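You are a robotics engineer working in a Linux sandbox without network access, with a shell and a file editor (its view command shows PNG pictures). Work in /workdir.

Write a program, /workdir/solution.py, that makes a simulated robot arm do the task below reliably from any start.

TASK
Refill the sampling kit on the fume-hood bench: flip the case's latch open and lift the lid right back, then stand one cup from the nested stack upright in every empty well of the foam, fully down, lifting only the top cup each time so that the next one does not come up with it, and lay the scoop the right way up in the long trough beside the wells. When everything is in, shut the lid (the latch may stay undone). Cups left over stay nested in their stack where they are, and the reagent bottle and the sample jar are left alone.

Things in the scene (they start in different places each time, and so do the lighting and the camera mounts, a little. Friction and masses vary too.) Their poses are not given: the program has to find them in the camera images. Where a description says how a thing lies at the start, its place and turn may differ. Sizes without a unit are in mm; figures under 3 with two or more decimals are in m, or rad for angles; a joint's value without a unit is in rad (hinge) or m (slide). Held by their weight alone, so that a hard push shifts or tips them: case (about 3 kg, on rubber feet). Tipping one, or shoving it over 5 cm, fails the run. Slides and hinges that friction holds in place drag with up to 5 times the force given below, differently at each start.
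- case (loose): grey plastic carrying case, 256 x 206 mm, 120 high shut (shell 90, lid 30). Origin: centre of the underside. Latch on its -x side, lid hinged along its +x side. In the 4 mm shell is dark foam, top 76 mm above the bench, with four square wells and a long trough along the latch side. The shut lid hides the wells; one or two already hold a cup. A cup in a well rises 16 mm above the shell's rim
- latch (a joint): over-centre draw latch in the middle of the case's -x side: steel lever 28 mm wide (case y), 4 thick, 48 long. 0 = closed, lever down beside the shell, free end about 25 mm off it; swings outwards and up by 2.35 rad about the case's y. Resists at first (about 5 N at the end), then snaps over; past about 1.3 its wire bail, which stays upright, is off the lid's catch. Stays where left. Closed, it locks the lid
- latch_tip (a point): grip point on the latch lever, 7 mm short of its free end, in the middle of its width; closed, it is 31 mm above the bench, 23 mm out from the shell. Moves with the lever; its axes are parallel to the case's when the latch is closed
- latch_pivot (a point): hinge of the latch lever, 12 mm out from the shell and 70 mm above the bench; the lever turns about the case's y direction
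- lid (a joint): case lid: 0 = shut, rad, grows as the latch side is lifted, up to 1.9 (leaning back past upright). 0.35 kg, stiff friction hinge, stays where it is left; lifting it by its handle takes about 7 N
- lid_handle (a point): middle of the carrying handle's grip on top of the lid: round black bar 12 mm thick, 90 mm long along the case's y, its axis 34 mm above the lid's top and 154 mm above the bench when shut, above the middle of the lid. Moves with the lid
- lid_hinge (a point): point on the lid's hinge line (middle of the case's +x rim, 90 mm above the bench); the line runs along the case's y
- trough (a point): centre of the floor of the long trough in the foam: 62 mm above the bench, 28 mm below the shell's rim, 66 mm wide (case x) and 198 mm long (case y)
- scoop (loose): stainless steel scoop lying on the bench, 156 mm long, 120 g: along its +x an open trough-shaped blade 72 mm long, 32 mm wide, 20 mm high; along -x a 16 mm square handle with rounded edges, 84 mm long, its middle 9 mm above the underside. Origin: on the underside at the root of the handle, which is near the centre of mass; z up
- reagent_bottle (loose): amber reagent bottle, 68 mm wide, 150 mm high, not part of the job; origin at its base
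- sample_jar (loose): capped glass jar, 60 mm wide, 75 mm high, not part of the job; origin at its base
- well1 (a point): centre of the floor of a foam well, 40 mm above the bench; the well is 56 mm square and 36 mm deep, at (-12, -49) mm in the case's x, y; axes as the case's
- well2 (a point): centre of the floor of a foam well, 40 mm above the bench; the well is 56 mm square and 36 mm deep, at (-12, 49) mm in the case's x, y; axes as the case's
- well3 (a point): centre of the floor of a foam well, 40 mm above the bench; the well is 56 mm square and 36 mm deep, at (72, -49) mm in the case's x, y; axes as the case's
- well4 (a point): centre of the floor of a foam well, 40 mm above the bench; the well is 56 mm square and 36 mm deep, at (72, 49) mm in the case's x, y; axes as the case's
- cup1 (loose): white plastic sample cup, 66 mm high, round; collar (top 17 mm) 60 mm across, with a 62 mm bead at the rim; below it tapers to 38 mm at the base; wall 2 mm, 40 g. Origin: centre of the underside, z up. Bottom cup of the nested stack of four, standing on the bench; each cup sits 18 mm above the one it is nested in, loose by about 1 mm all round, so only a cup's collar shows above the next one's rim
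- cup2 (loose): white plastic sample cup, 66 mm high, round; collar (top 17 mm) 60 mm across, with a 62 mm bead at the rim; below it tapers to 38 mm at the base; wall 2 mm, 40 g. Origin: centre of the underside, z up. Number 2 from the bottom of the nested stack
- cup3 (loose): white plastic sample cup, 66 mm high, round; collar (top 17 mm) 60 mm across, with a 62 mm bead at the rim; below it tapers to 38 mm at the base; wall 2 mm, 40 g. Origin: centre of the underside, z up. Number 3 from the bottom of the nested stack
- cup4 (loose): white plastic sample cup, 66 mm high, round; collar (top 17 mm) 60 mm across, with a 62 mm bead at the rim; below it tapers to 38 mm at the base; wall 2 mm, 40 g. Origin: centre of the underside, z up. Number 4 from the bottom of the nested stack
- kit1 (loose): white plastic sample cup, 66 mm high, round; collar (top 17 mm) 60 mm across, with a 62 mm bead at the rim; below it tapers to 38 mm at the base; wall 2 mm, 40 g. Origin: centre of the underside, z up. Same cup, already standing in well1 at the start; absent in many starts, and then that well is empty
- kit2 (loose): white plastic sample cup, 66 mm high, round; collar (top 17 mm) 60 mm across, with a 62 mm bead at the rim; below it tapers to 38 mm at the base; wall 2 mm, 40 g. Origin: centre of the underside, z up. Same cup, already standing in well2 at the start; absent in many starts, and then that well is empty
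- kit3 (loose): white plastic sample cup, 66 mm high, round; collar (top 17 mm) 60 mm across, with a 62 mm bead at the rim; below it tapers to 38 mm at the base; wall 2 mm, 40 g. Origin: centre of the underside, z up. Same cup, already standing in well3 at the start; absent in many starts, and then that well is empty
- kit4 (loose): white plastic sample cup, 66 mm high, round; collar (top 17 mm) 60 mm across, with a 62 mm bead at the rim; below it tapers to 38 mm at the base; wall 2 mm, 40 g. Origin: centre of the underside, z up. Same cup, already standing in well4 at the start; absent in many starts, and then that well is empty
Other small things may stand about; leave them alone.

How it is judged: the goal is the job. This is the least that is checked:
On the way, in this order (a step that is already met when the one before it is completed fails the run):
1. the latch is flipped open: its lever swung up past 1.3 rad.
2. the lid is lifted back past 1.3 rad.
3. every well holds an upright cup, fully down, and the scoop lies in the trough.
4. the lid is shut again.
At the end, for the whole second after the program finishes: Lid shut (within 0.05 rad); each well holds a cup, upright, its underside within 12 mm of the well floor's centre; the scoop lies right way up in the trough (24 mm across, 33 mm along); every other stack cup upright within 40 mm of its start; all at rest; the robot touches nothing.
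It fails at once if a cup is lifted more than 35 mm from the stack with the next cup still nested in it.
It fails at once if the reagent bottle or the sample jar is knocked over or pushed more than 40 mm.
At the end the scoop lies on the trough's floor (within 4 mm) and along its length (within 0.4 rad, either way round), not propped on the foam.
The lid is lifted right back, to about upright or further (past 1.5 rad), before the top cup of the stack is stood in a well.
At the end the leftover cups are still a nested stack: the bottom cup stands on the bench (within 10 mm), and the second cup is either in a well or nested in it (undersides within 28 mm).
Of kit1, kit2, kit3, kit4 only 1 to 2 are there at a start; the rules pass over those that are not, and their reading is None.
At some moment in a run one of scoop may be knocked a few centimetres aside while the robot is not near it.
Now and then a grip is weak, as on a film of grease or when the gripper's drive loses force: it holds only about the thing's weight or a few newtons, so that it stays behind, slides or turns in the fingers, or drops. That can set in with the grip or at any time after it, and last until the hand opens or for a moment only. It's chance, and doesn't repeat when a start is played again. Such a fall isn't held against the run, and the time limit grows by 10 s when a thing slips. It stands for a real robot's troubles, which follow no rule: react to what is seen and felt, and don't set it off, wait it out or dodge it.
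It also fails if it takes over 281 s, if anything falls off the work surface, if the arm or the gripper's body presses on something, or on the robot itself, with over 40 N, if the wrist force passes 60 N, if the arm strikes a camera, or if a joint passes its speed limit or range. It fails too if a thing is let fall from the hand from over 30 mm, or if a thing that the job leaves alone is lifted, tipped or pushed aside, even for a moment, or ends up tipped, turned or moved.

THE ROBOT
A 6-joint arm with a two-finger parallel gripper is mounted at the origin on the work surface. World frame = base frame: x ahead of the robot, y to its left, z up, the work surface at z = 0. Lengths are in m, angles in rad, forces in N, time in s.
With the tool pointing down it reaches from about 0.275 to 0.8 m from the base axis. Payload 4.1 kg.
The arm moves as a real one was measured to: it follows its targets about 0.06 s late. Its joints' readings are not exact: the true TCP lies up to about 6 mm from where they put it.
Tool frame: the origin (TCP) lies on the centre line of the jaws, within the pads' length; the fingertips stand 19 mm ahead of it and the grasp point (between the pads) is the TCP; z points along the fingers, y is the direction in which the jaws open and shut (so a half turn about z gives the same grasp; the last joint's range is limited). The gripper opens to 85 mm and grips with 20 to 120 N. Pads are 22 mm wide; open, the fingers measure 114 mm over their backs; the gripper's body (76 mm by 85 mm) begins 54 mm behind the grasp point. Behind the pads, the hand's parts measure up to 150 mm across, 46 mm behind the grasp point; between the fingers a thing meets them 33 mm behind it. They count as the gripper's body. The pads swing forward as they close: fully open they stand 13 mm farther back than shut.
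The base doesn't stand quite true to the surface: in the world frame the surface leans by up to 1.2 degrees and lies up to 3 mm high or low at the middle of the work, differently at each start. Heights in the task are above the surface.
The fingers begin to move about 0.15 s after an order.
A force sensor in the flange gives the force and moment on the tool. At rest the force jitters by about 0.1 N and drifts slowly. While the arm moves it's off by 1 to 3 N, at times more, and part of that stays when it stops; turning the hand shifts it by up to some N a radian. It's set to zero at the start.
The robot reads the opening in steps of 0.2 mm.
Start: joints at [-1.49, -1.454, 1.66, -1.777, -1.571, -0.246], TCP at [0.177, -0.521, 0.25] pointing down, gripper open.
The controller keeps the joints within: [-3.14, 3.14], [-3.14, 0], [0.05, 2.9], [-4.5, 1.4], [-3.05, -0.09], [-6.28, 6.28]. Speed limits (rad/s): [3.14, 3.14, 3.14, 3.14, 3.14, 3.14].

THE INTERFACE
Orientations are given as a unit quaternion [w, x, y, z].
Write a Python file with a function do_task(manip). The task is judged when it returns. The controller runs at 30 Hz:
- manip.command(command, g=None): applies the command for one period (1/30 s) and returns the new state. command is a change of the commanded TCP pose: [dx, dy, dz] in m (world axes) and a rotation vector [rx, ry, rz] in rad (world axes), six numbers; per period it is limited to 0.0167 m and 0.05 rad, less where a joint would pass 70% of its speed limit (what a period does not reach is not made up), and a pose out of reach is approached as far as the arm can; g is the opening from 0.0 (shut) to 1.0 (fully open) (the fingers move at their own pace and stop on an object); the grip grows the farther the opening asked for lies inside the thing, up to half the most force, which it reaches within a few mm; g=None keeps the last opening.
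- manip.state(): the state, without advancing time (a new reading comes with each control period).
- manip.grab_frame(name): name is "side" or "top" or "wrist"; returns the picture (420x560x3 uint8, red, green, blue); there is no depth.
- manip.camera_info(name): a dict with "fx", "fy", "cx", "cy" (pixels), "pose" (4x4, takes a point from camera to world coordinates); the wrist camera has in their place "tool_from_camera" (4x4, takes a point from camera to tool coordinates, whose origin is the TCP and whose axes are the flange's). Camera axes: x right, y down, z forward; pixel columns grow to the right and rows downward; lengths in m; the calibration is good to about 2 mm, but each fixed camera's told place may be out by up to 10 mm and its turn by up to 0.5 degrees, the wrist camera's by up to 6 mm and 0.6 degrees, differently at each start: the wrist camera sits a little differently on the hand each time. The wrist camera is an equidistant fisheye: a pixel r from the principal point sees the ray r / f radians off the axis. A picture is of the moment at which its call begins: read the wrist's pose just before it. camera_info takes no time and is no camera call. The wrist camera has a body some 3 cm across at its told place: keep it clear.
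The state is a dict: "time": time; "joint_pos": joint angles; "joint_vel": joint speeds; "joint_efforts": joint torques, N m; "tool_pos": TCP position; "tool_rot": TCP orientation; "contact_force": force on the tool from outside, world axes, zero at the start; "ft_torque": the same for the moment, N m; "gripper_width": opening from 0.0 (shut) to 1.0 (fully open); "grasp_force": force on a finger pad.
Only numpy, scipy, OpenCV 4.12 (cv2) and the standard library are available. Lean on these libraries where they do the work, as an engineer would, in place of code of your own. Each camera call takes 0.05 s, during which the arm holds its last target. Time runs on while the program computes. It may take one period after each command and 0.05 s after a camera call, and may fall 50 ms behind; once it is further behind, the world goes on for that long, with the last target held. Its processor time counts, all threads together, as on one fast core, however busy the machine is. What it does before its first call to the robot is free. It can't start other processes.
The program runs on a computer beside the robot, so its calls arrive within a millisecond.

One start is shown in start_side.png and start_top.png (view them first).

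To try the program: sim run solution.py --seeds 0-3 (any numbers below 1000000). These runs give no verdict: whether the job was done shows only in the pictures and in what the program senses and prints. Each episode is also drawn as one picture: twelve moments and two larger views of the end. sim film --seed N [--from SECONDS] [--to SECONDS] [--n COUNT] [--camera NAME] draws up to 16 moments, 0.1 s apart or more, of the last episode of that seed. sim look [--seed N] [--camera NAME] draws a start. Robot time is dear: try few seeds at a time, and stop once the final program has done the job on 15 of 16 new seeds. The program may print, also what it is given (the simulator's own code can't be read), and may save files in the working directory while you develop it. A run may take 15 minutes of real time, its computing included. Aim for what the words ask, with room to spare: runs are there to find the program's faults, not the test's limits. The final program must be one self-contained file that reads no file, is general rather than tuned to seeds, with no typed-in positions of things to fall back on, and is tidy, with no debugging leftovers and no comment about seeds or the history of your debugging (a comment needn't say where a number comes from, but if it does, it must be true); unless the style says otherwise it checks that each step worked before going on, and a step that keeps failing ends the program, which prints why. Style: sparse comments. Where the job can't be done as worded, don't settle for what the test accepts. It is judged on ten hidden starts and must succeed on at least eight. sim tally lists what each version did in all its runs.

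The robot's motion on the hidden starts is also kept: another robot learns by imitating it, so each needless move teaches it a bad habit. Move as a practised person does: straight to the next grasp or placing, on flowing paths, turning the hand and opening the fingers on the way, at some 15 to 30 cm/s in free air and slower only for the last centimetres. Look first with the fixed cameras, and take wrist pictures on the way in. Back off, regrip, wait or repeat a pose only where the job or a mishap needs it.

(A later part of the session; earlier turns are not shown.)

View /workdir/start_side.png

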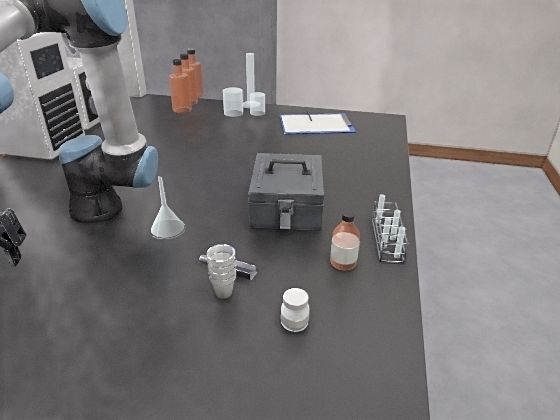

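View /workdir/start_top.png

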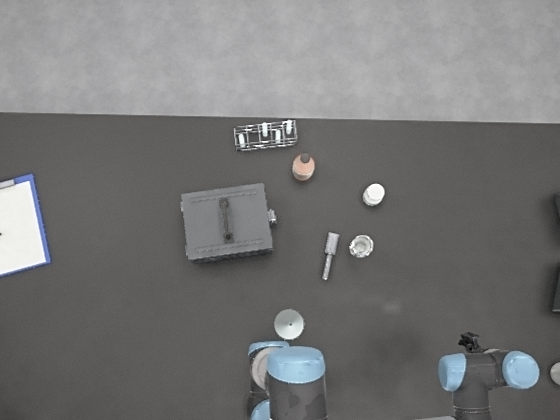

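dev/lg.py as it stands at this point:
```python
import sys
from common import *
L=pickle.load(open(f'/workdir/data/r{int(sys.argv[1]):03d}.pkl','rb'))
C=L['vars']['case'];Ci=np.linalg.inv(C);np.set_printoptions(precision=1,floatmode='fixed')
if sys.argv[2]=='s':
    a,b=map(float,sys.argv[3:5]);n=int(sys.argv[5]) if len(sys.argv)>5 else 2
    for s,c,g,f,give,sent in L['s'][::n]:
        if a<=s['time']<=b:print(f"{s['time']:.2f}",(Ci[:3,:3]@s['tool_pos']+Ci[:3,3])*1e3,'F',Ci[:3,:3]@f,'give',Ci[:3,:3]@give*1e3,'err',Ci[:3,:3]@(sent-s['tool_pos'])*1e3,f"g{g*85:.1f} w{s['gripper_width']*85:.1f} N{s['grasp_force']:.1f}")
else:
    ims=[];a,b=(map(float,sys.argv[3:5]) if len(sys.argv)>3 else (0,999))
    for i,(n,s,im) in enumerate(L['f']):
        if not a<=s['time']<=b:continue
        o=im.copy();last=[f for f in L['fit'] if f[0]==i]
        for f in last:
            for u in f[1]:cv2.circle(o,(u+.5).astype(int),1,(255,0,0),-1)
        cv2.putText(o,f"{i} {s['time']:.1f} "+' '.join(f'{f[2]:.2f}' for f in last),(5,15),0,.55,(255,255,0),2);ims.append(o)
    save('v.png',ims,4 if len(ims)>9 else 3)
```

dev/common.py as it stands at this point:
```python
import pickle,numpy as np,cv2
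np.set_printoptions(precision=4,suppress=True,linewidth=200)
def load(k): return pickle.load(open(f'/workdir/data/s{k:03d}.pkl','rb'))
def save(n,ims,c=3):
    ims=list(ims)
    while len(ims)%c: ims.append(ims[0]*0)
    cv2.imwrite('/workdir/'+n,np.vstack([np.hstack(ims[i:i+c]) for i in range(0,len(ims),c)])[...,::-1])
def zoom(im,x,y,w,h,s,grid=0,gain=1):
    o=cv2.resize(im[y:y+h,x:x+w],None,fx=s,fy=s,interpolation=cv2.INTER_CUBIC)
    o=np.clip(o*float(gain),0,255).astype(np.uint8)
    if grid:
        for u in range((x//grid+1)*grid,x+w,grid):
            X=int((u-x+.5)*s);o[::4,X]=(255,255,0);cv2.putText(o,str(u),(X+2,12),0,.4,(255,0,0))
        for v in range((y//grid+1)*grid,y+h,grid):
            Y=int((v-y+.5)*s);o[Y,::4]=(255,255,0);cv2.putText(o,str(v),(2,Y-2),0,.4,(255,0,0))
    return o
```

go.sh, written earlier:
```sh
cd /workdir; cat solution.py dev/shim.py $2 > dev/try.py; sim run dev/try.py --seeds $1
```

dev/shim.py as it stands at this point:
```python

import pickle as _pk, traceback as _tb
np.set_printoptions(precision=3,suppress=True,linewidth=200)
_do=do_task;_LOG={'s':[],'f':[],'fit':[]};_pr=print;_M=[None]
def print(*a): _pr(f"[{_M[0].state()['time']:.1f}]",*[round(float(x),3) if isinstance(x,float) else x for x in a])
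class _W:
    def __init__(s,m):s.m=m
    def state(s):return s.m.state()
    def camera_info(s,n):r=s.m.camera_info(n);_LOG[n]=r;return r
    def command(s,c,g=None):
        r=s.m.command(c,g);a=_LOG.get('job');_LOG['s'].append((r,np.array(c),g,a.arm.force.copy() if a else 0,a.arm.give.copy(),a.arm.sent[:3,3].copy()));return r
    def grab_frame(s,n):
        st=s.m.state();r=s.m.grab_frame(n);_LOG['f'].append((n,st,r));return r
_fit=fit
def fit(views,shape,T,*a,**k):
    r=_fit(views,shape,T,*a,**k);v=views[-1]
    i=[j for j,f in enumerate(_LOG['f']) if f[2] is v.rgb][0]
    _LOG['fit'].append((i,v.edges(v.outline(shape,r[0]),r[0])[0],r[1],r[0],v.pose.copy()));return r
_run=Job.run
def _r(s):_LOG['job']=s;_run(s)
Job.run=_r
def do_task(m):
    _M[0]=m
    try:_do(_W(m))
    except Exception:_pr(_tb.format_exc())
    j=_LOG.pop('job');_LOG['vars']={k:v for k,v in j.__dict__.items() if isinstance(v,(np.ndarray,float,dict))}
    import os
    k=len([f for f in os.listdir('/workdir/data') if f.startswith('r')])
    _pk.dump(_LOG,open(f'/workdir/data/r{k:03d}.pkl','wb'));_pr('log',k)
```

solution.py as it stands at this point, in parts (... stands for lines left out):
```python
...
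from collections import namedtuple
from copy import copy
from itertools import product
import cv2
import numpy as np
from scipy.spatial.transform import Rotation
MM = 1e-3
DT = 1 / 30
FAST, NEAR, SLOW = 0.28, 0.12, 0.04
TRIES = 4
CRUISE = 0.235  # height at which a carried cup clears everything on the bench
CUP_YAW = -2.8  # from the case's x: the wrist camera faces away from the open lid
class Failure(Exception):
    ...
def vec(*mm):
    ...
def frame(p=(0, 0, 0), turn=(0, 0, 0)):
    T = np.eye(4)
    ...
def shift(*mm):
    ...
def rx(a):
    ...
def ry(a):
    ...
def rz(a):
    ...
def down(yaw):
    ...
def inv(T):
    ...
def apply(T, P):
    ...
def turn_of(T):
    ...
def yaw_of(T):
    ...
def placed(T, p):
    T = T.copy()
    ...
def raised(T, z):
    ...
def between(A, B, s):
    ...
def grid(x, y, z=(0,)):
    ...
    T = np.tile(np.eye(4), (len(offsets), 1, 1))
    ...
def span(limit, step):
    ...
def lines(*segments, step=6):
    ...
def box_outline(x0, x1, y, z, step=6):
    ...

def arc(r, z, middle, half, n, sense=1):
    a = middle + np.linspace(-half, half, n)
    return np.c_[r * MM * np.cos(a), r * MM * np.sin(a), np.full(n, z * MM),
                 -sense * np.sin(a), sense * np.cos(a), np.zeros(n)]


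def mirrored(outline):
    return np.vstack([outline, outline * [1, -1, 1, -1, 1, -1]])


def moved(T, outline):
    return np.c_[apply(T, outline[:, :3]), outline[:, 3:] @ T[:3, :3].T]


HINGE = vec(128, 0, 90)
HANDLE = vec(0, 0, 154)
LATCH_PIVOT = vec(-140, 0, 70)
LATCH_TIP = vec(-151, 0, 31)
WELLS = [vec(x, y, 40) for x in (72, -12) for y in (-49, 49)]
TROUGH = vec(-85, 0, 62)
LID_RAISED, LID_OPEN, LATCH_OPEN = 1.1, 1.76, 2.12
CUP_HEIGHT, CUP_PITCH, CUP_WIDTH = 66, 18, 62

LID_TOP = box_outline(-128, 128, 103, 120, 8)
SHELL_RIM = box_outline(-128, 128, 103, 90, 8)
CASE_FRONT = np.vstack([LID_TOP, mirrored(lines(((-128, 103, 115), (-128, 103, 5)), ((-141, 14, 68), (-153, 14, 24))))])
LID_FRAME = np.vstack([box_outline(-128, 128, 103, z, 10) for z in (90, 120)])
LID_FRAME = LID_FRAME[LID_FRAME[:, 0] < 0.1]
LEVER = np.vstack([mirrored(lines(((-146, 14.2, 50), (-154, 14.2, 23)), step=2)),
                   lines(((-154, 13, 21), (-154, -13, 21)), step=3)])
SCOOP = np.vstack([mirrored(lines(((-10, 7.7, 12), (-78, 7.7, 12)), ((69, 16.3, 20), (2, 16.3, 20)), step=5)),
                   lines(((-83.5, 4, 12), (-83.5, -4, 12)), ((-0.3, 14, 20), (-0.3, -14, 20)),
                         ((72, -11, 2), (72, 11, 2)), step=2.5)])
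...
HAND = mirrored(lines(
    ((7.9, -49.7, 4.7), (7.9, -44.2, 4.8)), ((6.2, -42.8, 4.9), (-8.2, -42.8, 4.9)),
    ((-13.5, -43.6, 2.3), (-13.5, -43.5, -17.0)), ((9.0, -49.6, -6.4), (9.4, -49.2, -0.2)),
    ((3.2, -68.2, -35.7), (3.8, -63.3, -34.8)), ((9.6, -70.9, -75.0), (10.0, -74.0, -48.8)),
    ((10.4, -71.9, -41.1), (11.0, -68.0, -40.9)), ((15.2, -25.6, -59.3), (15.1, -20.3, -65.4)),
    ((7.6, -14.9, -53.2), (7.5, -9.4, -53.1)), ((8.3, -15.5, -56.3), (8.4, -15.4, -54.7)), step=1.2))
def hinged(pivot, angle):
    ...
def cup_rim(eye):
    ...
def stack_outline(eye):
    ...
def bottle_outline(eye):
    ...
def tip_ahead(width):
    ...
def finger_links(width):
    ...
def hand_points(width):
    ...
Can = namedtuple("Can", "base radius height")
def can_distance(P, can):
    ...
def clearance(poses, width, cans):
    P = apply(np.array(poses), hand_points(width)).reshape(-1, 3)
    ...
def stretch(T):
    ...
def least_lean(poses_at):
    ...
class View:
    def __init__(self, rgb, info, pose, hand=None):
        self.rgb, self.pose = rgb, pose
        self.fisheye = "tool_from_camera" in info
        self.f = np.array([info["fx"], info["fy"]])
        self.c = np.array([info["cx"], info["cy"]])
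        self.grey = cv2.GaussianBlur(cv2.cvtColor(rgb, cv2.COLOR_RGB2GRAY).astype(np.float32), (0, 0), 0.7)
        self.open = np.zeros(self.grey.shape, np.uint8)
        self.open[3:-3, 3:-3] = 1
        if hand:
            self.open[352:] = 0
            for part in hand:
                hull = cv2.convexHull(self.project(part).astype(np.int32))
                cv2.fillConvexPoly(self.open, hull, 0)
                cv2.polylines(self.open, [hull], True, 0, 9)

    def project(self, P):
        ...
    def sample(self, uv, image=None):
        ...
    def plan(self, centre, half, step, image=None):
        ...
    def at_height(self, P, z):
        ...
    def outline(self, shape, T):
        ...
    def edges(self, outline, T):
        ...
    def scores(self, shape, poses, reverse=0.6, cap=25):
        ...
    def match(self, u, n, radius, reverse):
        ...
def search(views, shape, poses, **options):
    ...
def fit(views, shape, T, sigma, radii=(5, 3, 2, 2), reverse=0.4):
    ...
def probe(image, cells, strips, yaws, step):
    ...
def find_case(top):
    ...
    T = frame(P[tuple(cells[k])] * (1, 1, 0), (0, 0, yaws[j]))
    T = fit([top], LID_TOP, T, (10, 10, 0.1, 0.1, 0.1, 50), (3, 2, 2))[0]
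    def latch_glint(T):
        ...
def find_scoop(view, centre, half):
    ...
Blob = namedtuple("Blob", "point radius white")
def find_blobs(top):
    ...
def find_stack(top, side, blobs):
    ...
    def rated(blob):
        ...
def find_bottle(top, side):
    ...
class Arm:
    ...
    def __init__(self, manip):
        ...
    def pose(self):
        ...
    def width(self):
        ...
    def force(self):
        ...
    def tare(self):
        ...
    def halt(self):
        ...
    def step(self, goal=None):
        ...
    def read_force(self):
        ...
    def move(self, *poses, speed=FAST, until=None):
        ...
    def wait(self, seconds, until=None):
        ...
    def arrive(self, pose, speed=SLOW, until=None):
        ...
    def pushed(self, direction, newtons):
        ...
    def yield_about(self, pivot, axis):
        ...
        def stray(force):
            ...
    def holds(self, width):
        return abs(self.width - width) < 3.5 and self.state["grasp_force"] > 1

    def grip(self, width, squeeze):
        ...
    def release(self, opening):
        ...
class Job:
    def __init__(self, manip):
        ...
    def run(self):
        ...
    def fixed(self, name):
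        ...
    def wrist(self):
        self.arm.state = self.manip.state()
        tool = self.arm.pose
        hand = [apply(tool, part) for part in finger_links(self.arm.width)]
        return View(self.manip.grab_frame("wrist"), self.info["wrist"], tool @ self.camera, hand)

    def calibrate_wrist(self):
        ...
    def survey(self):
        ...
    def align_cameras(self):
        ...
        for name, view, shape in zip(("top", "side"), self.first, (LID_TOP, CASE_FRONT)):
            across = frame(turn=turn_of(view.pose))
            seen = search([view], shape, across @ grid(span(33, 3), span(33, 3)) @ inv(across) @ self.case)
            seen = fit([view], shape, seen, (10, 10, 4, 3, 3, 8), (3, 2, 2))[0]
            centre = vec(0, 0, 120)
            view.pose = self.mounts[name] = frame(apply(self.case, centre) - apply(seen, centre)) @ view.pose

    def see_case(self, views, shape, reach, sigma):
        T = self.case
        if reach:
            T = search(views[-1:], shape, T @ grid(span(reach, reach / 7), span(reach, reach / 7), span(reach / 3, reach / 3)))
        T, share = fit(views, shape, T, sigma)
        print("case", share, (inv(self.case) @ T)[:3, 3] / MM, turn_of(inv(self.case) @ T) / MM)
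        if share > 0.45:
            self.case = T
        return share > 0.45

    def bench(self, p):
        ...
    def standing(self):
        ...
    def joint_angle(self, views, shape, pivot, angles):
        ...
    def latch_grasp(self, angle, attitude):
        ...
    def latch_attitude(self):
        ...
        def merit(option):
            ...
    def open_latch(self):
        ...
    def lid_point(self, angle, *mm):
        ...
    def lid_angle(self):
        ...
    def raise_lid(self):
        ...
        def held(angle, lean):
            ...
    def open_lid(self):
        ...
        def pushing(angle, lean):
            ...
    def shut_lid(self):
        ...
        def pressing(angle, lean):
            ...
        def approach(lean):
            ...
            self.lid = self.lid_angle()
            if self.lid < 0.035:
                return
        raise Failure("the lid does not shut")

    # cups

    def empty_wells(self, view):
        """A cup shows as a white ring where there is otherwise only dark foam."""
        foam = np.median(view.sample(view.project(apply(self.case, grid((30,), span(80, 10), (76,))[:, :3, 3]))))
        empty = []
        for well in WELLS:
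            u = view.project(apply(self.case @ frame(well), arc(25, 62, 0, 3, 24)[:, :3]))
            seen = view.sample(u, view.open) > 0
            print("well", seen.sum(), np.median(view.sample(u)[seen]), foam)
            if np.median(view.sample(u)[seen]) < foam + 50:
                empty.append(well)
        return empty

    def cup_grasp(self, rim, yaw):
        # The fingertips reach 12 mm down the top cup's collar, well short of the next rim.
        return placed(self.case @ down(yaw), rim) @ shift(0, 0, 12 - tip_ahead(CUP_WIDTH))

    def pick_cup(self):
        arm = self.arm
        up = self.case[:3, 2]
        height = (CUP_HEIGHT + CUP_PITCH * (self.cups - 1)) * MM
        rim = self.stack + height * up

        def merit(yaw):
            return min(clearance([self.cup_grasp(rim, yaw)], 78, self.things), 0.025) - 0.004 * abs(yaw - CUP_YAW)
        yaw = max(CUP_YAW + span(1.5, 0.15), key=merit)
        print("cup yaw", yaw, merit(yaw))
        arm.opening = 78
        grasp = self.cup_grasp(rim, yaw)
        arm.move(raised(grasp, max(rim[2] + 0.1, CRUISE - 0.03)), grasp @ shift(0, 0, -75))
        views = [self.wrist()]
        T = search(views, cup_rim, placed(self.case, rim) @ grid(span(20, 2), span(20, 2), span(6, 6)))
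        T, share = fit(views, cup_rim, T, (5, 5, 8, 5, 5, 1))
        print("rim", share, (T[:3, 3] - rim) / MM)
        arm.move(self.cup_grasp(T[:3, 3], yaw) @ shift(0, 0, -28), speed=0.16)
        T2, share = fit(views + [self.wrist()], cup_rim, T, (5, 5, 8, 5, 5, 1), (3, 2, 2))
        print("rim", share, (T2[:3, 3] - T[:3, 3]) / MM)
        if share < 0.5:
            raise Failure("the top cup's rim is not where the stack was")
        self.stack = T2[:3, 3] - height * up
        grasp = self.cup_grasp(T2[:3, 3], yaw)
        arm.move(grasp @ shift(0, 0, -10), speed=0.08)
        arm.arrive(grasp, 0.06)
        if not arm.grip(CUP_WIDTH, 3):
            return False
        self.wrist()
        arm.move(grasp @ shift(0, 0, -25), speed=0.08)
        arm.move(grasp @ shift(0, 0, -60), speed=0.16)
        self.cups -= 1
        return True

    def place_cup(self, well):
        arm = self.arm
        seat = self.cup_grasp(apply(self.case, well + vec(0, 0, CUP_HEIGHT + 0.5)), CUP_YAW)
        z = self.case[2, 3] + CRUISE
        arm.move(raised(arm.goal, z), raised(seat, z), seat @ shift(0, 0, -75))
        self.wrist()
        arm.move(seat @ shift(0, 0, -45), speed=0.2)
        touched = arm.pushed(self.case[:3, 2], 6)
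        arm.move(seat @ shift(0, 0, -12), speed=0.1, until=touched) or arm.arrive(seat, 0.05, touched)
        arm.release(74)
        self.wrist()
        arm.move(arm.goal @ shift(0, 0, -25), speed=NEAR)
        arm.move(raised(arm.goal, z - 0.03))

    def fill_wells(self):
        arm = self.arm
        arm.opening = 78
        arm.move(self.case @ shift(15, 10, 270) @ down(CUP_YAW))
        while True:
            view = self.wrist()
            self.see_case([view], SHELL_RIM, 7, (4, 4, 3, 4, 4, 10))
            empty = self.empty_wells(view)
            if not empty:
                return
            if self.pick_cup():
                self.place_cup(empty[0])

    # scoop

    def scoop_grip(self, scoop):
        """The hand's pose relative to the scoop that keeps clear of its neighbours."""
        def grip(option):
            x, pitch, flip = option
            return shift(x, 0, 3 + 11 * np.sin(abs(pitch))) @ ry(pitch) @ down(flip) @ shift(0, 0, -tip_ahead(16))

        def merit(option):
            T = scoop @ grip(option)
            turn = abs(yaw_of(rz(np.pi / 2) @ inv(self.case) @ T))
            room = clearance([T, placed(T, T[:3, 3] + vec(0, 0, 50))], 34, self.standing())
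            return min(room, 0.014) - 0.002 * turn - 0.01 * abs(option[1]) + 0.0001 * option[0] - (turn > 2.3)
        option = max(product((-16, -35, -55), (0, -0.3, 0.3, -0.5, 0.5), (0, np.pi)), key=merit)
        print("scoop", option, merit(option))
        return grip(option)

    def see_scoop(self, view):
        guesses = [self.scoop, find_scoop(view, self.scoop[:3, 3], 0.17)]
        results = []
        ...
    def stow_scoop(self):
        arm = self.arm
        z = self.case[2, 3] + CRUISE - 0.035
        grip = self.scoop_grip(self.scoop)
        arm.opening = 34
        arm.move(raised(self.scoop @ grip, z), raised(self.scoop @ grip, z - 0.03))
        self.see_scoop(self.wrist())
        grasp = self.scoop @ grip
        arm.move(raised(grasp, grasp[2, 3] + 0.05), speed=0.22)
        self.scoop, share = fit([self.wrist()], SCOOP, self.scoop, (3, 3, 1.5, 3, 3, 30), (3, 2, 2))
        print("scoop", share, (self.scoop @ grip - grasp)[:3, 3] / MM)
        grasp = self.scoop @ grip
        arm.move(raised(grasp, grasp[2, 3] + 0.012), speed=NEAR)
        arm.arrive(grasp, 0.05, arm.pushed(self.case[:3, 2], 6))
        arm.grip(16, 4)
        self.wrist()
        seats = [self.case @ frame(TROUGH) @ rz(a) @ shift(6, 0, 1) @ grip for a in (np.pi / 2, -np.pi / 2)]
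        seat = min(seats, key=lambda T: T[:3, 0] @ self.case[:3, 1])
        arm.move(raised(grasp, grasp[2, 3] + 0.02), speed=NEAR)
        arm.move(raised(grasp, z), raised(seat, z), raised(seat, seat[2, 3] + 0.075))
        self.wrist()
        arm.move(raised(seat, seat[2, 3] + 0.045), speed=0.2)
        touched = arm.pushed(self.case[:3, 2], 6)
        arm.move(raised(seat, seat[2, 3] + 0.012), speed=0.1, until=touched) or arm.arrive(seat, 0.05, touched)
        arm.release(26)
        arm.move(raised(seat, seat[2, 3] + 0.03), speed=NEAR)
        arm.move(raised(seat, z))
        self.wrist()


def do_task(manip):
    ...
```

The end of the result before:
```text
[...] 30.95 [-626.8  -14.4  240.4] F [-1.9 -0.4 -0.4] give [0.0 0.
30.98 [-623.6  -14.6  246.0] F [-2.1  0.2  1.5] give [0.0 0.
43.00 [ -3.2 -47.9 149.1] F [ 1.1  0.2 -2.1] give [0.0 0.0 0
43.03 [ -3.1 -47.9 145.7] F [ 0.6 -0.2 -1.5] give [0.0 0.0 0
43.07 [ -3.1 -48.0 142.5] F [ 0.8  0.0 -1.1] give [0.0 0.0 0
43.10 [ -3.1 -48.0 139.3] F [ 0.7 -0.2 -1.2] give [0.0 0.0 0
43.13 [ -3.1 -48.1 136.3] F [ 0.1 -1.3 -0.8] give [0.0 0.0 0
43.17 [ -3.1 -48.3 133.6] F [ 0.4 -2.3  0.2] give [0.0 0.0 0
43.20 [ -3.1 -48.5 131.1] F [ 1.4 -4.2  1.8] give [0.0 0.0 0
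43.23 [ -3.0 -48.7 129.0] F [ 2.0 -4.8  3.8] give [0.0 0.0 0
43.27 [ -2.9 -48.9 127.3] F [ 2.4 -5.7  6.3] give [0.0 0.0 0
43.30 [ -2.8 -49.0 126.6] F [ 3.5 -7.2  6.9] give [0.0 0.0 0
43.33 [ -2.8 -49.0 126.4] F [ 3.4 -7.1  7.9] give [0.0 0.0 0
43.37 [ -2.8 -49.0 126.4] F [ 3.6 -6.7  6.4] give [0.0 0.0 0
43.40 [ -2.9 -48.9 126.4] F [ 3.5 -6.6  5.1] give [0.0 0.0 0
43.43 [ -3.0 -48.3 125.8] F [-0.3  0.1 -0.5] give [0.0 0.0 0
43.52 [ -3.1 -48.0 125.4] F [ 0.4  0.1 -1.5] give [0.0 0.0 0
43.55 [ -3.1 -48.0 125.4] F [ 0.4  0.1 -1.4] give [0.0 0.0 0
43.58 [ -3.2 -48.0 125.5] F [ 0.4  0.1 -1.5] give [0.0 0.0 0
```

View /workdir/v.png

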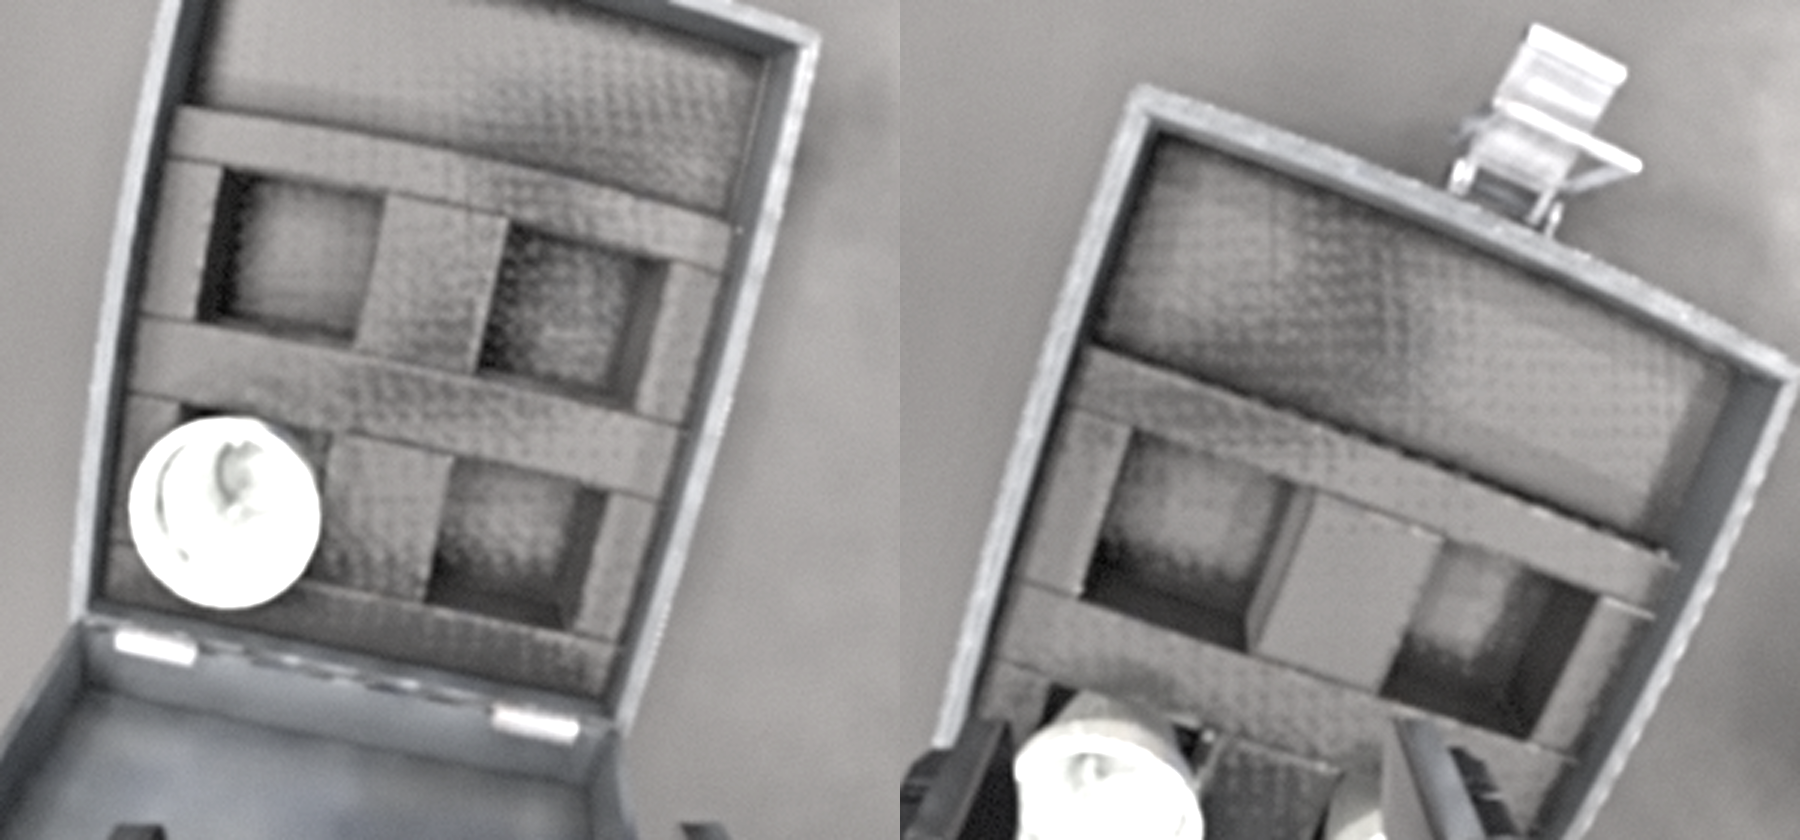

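```bash
cd /workdir/dev; python3 lg.py 1 s 29.7 30.8 2 | awk '{print $1,$(NF-2),$(NF-1),$NF}' | tr '\n' ';'; echo; cat >> common.py <<'E'
def rlog(k):return pickle.load(open(f'/workdir/data/r{k:03d}.pkl','rb'))
def wview(L,i):
    import solution as S
    n,s,im=L['f'][i]
    if n!='wrist':return S.View(im,L[n],L['vars']['mounts'][n])
    T=S.frame(s['tool_pos'],S.Rotation.from_quat(s['tool_rot'],scalar_first=True).as_rotvec())
    v=S.View(im,L['wrist'],T@L['vars']['camera'],[S.apply(T,p) for p in S.finger_links(s['gripper_width']*85)]);v.tool=T;return v
import sys;sys.path.insert(0,'/workdir')
E
cat > t6.py <<'E'
from common import *
from solution import *
L=rlog(1);C=[f for f in L['fit'] if f[0]==6][0][3]
flip=lambda o:o*[1,1,1,-1,-1,-1]
ims=[]
for lip in(2,3,4):
  o=box_outline(-128-lip,128,103+lip,90,8);o=o[o[:,0]<.127]
  M=np.vstack([o,flip(box_outline(-124,124,99,90,8)),lines(((-58,-95,76),(-58,95,76)),step=10)]+[moved(frame(w),flip(box_outline(-28,28,28,36,11))) for w in WELLS])
  for i in(9,13,15,19,21):
    v=wview(L,i);t=search([v],M,C@grid(span(10,2),span(10,2)),reverse=0);T,sh=fit([v],M,t,(4,4,2,3,3,10),(3,2,2),0)
    print(lip,i,round(sh,2),(inv(C)@T)[:3,3]/MM,turn_of(inv(C)@T)/MM)
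    if lip==3:
        im=v.rgb.copy()
        for u in v.edges(M,T)[0]:cv2.circle(im,(u+.5).astype(int),0,(255,0,0))
        ims.append(zoom(im,100,0,400,330,2))
save('v.png',ims[:4],2)
for i,(n,s,im) in enumerate(L['f']):
    if n=='wrist' and s['grasp_force']>5 and i>9:
        v=wview(L,i);T0=v.tool@shift(0,0,1.4)@rx(np.pi);T,sh=fit([v],cup_rim,T0,(4,2,6,30,200,1));print(i,round(sh,2),(inv(T0)@T)[:3,3]/MM,turn_of(inv(T0)@T))
E
python3 t6.py
```

View /workdir/v.png

```text
29.70 g59.0 w67.8 N0.0;29.77 g59.0 w59.9 N28.6;29.83 g59.0 w59.5 N32.7;29.95 g59.0 w59.2 N9.9;30.02 g59.0 w59.2 N11.6;30.08 g59.0 w59.4 N3.9;30.15 g59.0 w59.4 N2.5;30.22 g59.0 w59.4 N2.0;30.28 g59.0 w59.4 N0.8;30.35 g59.0 w59.1 N0.0;30.42 g59.0 w59.1 N0.0;30.48 g59.0 w59.1 N0.0;30.55 g59.0 w59.1 N0.0;30.62 g59.0 w59.1 N0.0;30.68 g59.0 w59.1 N0.0;30.75 g59.0 w59.1 N0.0;
2 9 0.79 [ 3.1779 -2.0639  2.6554] [-0.134   0.2921 -0.9384]
2 13 0.72 [ 3.3595 -1.727   2.4704] [-0.5004  0.1541 -1.3156]
2 15 0.7 [ 3.7722 -2.2148  2.3778] [ 0.7719 -0.1009  0.2479]
2 19 0.68 [ 2.3605 -1.0248  2.4928] [0.3258 0.6864 1.5294]
2 21 0.6 [ 2.8892 -1.606   2.4753] [-0.0312  0.1539  1.363 ]
3 9 0.82 [ 3.5002 -2.0972  1.726 ] [-0.1289 -0.2493 -0.3412]
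3 13 0.7 [ 3.736  -1.831   1.4243] [-0.3582 -0.4944  0.0724]
3 15 0.69 [ 4.1297 -2.3856  1.6415] [ 0.9036 -0.6944  1.5015]
3 19 0.81 [ 2.7527 -0.9976  1.9385] [0.1668 0.2195 1.0058]
3 21 0.73 [ 2.9023 -1.5879  2.07  ] [-0.2111 -0.1122  2.023 ]
4 9 0.8 [ 3.8244 -2.0884  0.772 ] [-0.0322 -0.0609  0.5819]
4 13 0.55 [ 3.7818 -1.9442  1.0432] [-0.4424 -0.4755  0.8071]
4 15 0.47 [ 4.047  -2.2848  1.7934] [ 0.4119  0.0904 -1.2446]
4 19 0.79 [ 3.1768 -0.7022  0.9199] [ 0.0351 -0.4596  1.4605]
4 21 0.56 [ 3.1555 -1.0418  1.3143] [ 0.0695 -0.4965  1.7252]
12 0.93 [ 0.2332  0.106  -0.654 ] [-0.0052 -0.0022  0.    ]
13 0.89 [ 0.467  -0.0688 -0.4115] [-0.0003 -0.0048  0.    ]
18 0.89 [ 0.0615 -0.0092 -0.4183] [-0.001  -0.0055  0.    ]
24 0.93 [0.1696 0.0117 0.2462] [-0.0007 -0.009   0.    ]
25 0.8 [ 0.4107 -0.0587  0.5129] [-0.0016 -0.0068  0.    ]
30 0.95 [ 0.2664  0.0592 -0.5045] [-0.0052 -0.0044  0.    ]
31 0.84 [ 0.3898 -0.1006 -0.44  ] [-0.0006 -0.0071  0.    ]
36 0.97 [ 0.2933 -0.0135  0.054 ] [-0.0021 -0.0092  0.    ]
37 0.9 [ 0.6348 -0.0067  0.2896] [-0.0047 -0.0098  0.    ]
```

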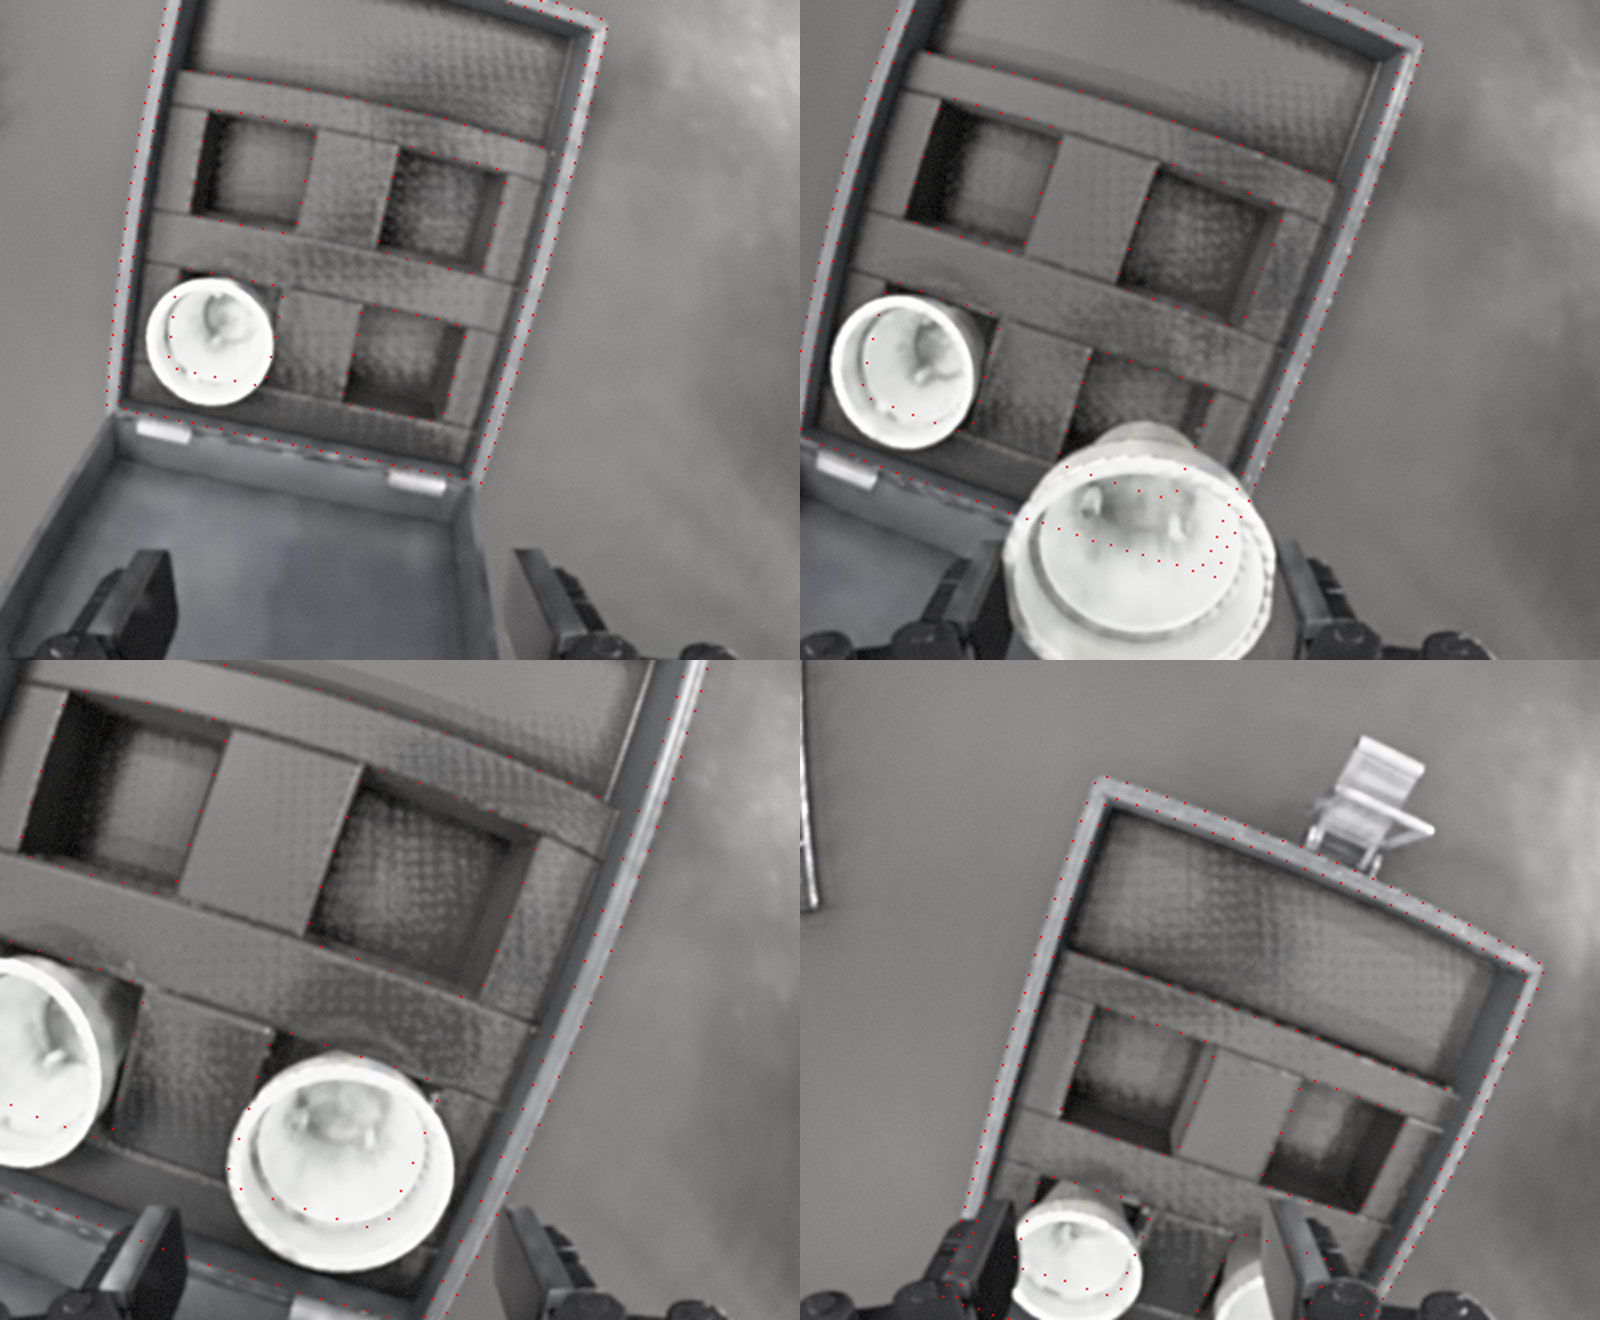

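```bash
cd /workdir; python3 - <<'E'
s=open('solution.py').read()
s=s.replace("vec(-85, 0, 62)","vec(-91, 0, 62)")
s=s.replace("SHELL_RIM = box_outline(-128, 128, 103, 90, 8)\n","""OPEN_CASE = np.vstack([box_outline(-131, 131, 106, 90, 10), flipped(box_outline(-124, 124, 99, 90, 10)),
                       lines(((-58, -95, 76), (-58, 95, 76)), step=10)]
                      + [moved(frame(well), flipped(box_outline(-28, 28, 28, 36, 11))) for well in WELLS])
OPEN_CASE = OPEN_CASE[OPEN_CASE[:, 0] < 0.13]
""")
s=s.replace("def mirrored(","def flipped(outline):\n    return outline * [1, 1, 1, -1, -1, -1]\n\n\ndef mirrored(")
s=s.replace("""    def see_case(self, views, shape, reach, sigma):""","""    def see_case(self, views, shape, reach, sigma, reverse=0.4):""")
s=s.replace("""span(reach / 3, reach / 3)))
        T, share = fit(views, shape, T, sigma)""","""span(reach / 4, reach / 4)), reverse=reverse)
        T, share = fit(views, shape, T, sigma, (4, 3, 2, 2), reverse)""")
s=s.replace("self.open[352:] = 0","self.open[358:] = 0")
s=s.replace("abs(self.width - width) < 3.5","abs(self.width + 1 - width) < 3.5")
a=s.index('    def empty_wells');b=s.index('    # scoop\n')
s=s[:a]+'''    def empty_wells(self, view):
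        """A cup shows as a white ring where there is otherwise only dark foam."""
        def brightness(points):
            return view.sample(view.project(apply(self.case, points)))
        foam = np.percentile(brightness(grid((-49, 30), span(85, 10), (76,))[:, :3, 3]), 60)
        rings = [np.median(brightness(well + arc(25, 62, 0, 3, 24)[:, :3])) for well in WELLS]
        print("wells", np.array(rings) / foam)
        return [well for well, ring in zip(WELLS, rings) if ring < 1.3 * foam]

    def cup_grasp(self, rim, yaw):
        # The fingertips reach 12 mm down the top cup's collar, well short of the next rim.
        return placed(self.case @ down(yaw), rim) @ shift(0, 0, 12 - tip_ahead(CUP_WIDTH))

    def pick_cup(self):
        """Lift the top cup straight out of the stack. False if it stays behind."""
        arm = self.arm
        up = self.case[:3, 2]
        height = (CUP_HEIGHT + CUP_PITCH * (self.cups - 1)) * MM
        rim = self.stack + height * up

        def merit(yaw):
            return min(clearance([self.cup_grasp(rim, yaw)], 78, self.things), 0.025) - 0.004 * abs(yaw - CUP_YAW)
        yaw = max(CUP_YAW + span(1.5, 0.15), key=merit)
        print("cup yaw", yaw, merit(yaw))
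        arm.opening = 78
        grasp = self.cup_grasp(rim, yaw)
        if np.linalg.norm((arm.goal - grasp)[:2, 3]) > 0.02:
            arm.move(raised(grasp, self.case[2, 3] + CRUISE - 0.03))
        arm.move(grasp @ shift(0, 0, -65))
        views = [self.wrist()]
        T = search(views, cup_rim, placed(self.case, rim) @ grid(span(20, 2), span(20, 2), span(6, 6)))
        T, share = fit(views, cup_rim, T, (5, 5, 8, 5, 5, 1))
        print("rim", share, (T[:3, 3] - rim) / MM)
        arm.move(self.cup_grasp(T[:3, 3], yaw) @ shift(0, 0, -25), speed=0.16)
        T2, share = fit(views + [self.wrist()], cup_rim, T, (5, 5, 8, 5, 5, 1), (3, 2, 2))
        print("rim", share, (T2[:3, 3] - T[:3, 3]) / MM)
        if share < 0.5:
            raise Failure("the top cup's rim is not where the stack was")
        self.stack = T2[:3, 3] - height * up
        grasp = self.cup_grasp(T2[:3, 3], yaw)
        arm.move(grasp @ shift(0, 0, -10), speed=0.08)
        arm.arrive(grasp, 0.06)

        def lost():
            return not arm.holds(CUP_WIDTH)
        if (not arm.grip(CUP_WIDTH, 7) or arm.move(grasp @ shift(0, 0, -25), speed=0.08, until=lost)
                or arm.move(grasp @ shift(0, 0, -60), speed=0.16, until=lost)):
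            print("CUP STAYED")
            arm.release(78)
            return False
        self.cups -= 1
        return True

    def place_cup(self, well):
        arm = self.arm
        z = self.case[2, 3] + CRUISE
        seated = self.case @ frame(well) @ shift(0, 0, CUP_HEIGHT + 1) @ rz(CUP_YAW)
        seat = self.cup_grasp(seated[:3, 3], CUP_YAW)

        def lost():
            return not arm.holds(CUP_WIDTH)
        if arm.move(raised(arm.goal, z), raised(seat, z), seat @ shift(0, 0, -85), until=lost):
            raise Failure("CUP DROPPED")
        view = self.wrist()
        held, share = fit([view], cup_rim, view.tool @ inv(seat) @ seated, (4, 2, 6, 30, 200, 1), (8, 5, 3, 2, 2))
        print("held", share, (seated @ inv(held) @ view.tool - seat)[:3, 3] / MM, turn_of(inv(held) @ view.tool @ inv(seat) @ seated))
        if share > 0.5:
            seat = seated @ inv(held) @ view.tool
        arm.move(raised(seat, seat[2, 3] + 0.045), speed=0.2)
        touched = arm.pushed(self.case[:3, 2], 7)
        if not arm.move(raised(seat, seat[2, 3] + 0.012), speed=0.1, until=touched):
            arm.arrive(seat, 0.05, touched)
        print("seat", (arm.pose - seat)[:3, 3] / MM, arm.force)
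        arm.release(74)
        T, share = fit([self.wrist()], cup_rim, seated, (4, 4, 6, 60, 60, 1), (8, 5, 3, 2, 2))
        print("placed", share, (inv(seated) @ T)[:3, 3] / MM, turn_of(inv(seated) @ T))
        arm.move(raised(arm.goal, arm.goal[2, 3] + 0.025), speed=NEAR)
        arm.move(raised(arm.goal, z - 0.03))

    def fill_wells(self):
        arm = self.arm
        arm.opening = 78
        arm.move(self.case @ shift(-10, 10, 260) @ down(CUP_YAW))
        view = self.wrist()
        if not self.see_case([view], OPEN_CASE, 14, (4, 4, 2, 3, 3, 15), reverse=0):
            raise Failure("the wrist camera does not find the open case")
        for well in self.empty_wells(view):
            if not any(self.pick_cup() for _ in range(TRIES)):
                raise Failure("the top cup does not come off the stack")
            self.place_cup(well)

'''+s[b:]
s=s.replace("""        return View(self.manip.grab_frame("wrist"), self.info["wrist"], tool @ self.camera, hand)""","""        view = View(self.manip.grab_frame("wrist"), self.info["wrist"], tool @ self.camera, hand)
        view.tool = tool
        return view""")
s=s.replace("CUP_HEIGHT, CUP_PITCH, CUP_WIDTH = 66, 18, 62","CUP_HEIGHT, CUP_PITCH, CUP_WIDTH = 66, 18, 60")
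s=s.replace("arm.grip(16, 4)","arm.grip(16, 6)")
open('solution.py','w').write(s)
E
dev/go.sh 0
```

```text
seed 0: ran (59.55 s, 0.25 s of it while the program computed)
  peaks (forces smoothed over 0.04 s; joint_speed as a share of its limit): {'wrist_N': 25.81, 'joint_speed': 0.64}
  printed:
    [0.3] latch 0.6 0 0.015
    [3.1] case 1.0 [-1.348 13.498  5.479] [  0.329 -11.512  24.621]
    [3.5] case 1.0 [ 0.109 -0.316  0.017] [-1.614  0.322  0.3  ]
    [7.3] angle 1.76 23.294 7.623
    [8.5] case 0.976 [-0.273  0.666  0.041] [ 1.954  0.781 -1.318]
    [12.0] angle 1.08 20.375 8.733
    [15.6] angle 1.78 22.596 9.414
    [16.3] case 0.822 [ 3.592 -1.84   1.633] [-0.153 -0.529  0.953]
    [16.3] wells [1.739 0.584 0.729 0.55 ]
    [16.3] cup yaw -2.8 0.025
    [18.7] rim 0.961 [10.388 -2.955  2.131]
    [19.1] rim 0.961 [-0.099 -0.108  0.547]
    [23.7] held 0.885 [-0.033  0.162  1.181] [ 0.004  0.004 -0.   ]
    [24.8] seat [-0.047  0.013  0.167] [-2.065  0.241  2.914]
    [25.1] placed 0.906 [-0.624  0.472  0.685] [-0.005 -0.011  0.   ]
    [25.6] cup yaw -2.8 0.025
    [28.4] rim 0.855 [-0.191  0.164 -0.692]
    [28.7] rim 0.895 [-0.061  0.114 -0.36 ]
    [33.1] held 0.82 [-0.096  0.365  0.266] [ 0.001  0.006 -0.   ]
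    [34.2] seat [-0.091 -0.036  0.011] [-1.378 -0.989 -1.401]
    [34.5] placed 0.906 [-0.92   0.033 -0.134] [ 0.004 -0.009  0.   ]
    [35.0] cup yaw -2.8 0.025
    [37.5] rim 0.921 [-0.105 -0.441  1.896]
    [37.8] rim 0.941 [ 0.042  0.294 -1.246]
    [42.4] held 0.852 [-0.254  0.675  0.15 ] [ 0.004  0.008 -0.   ]
    [43.4] seat [0.011 0.084 0.595] [-3.444  1.27   8.768]
    [43.7] placed 0.778 [ 2.214 -1.442  2.928] [0.058 0.033 0.   ]
    [44.2] scoop (-16, 0, 3.141592653589793) 0.01
    [46.3] scoop seen [np.float64(0.7794117647058824), np.float64(0.7352941176470589)] 0.0 [8.628 1.711 2.046]
    [46.8] scoop 0.797 [0.551 0.073 0.503]
    [58.2] angle 0.0 16.625 9.238
    log 2
seed 0 drawn, picture: /workdir/pics/film_28_0.png
1 run
```

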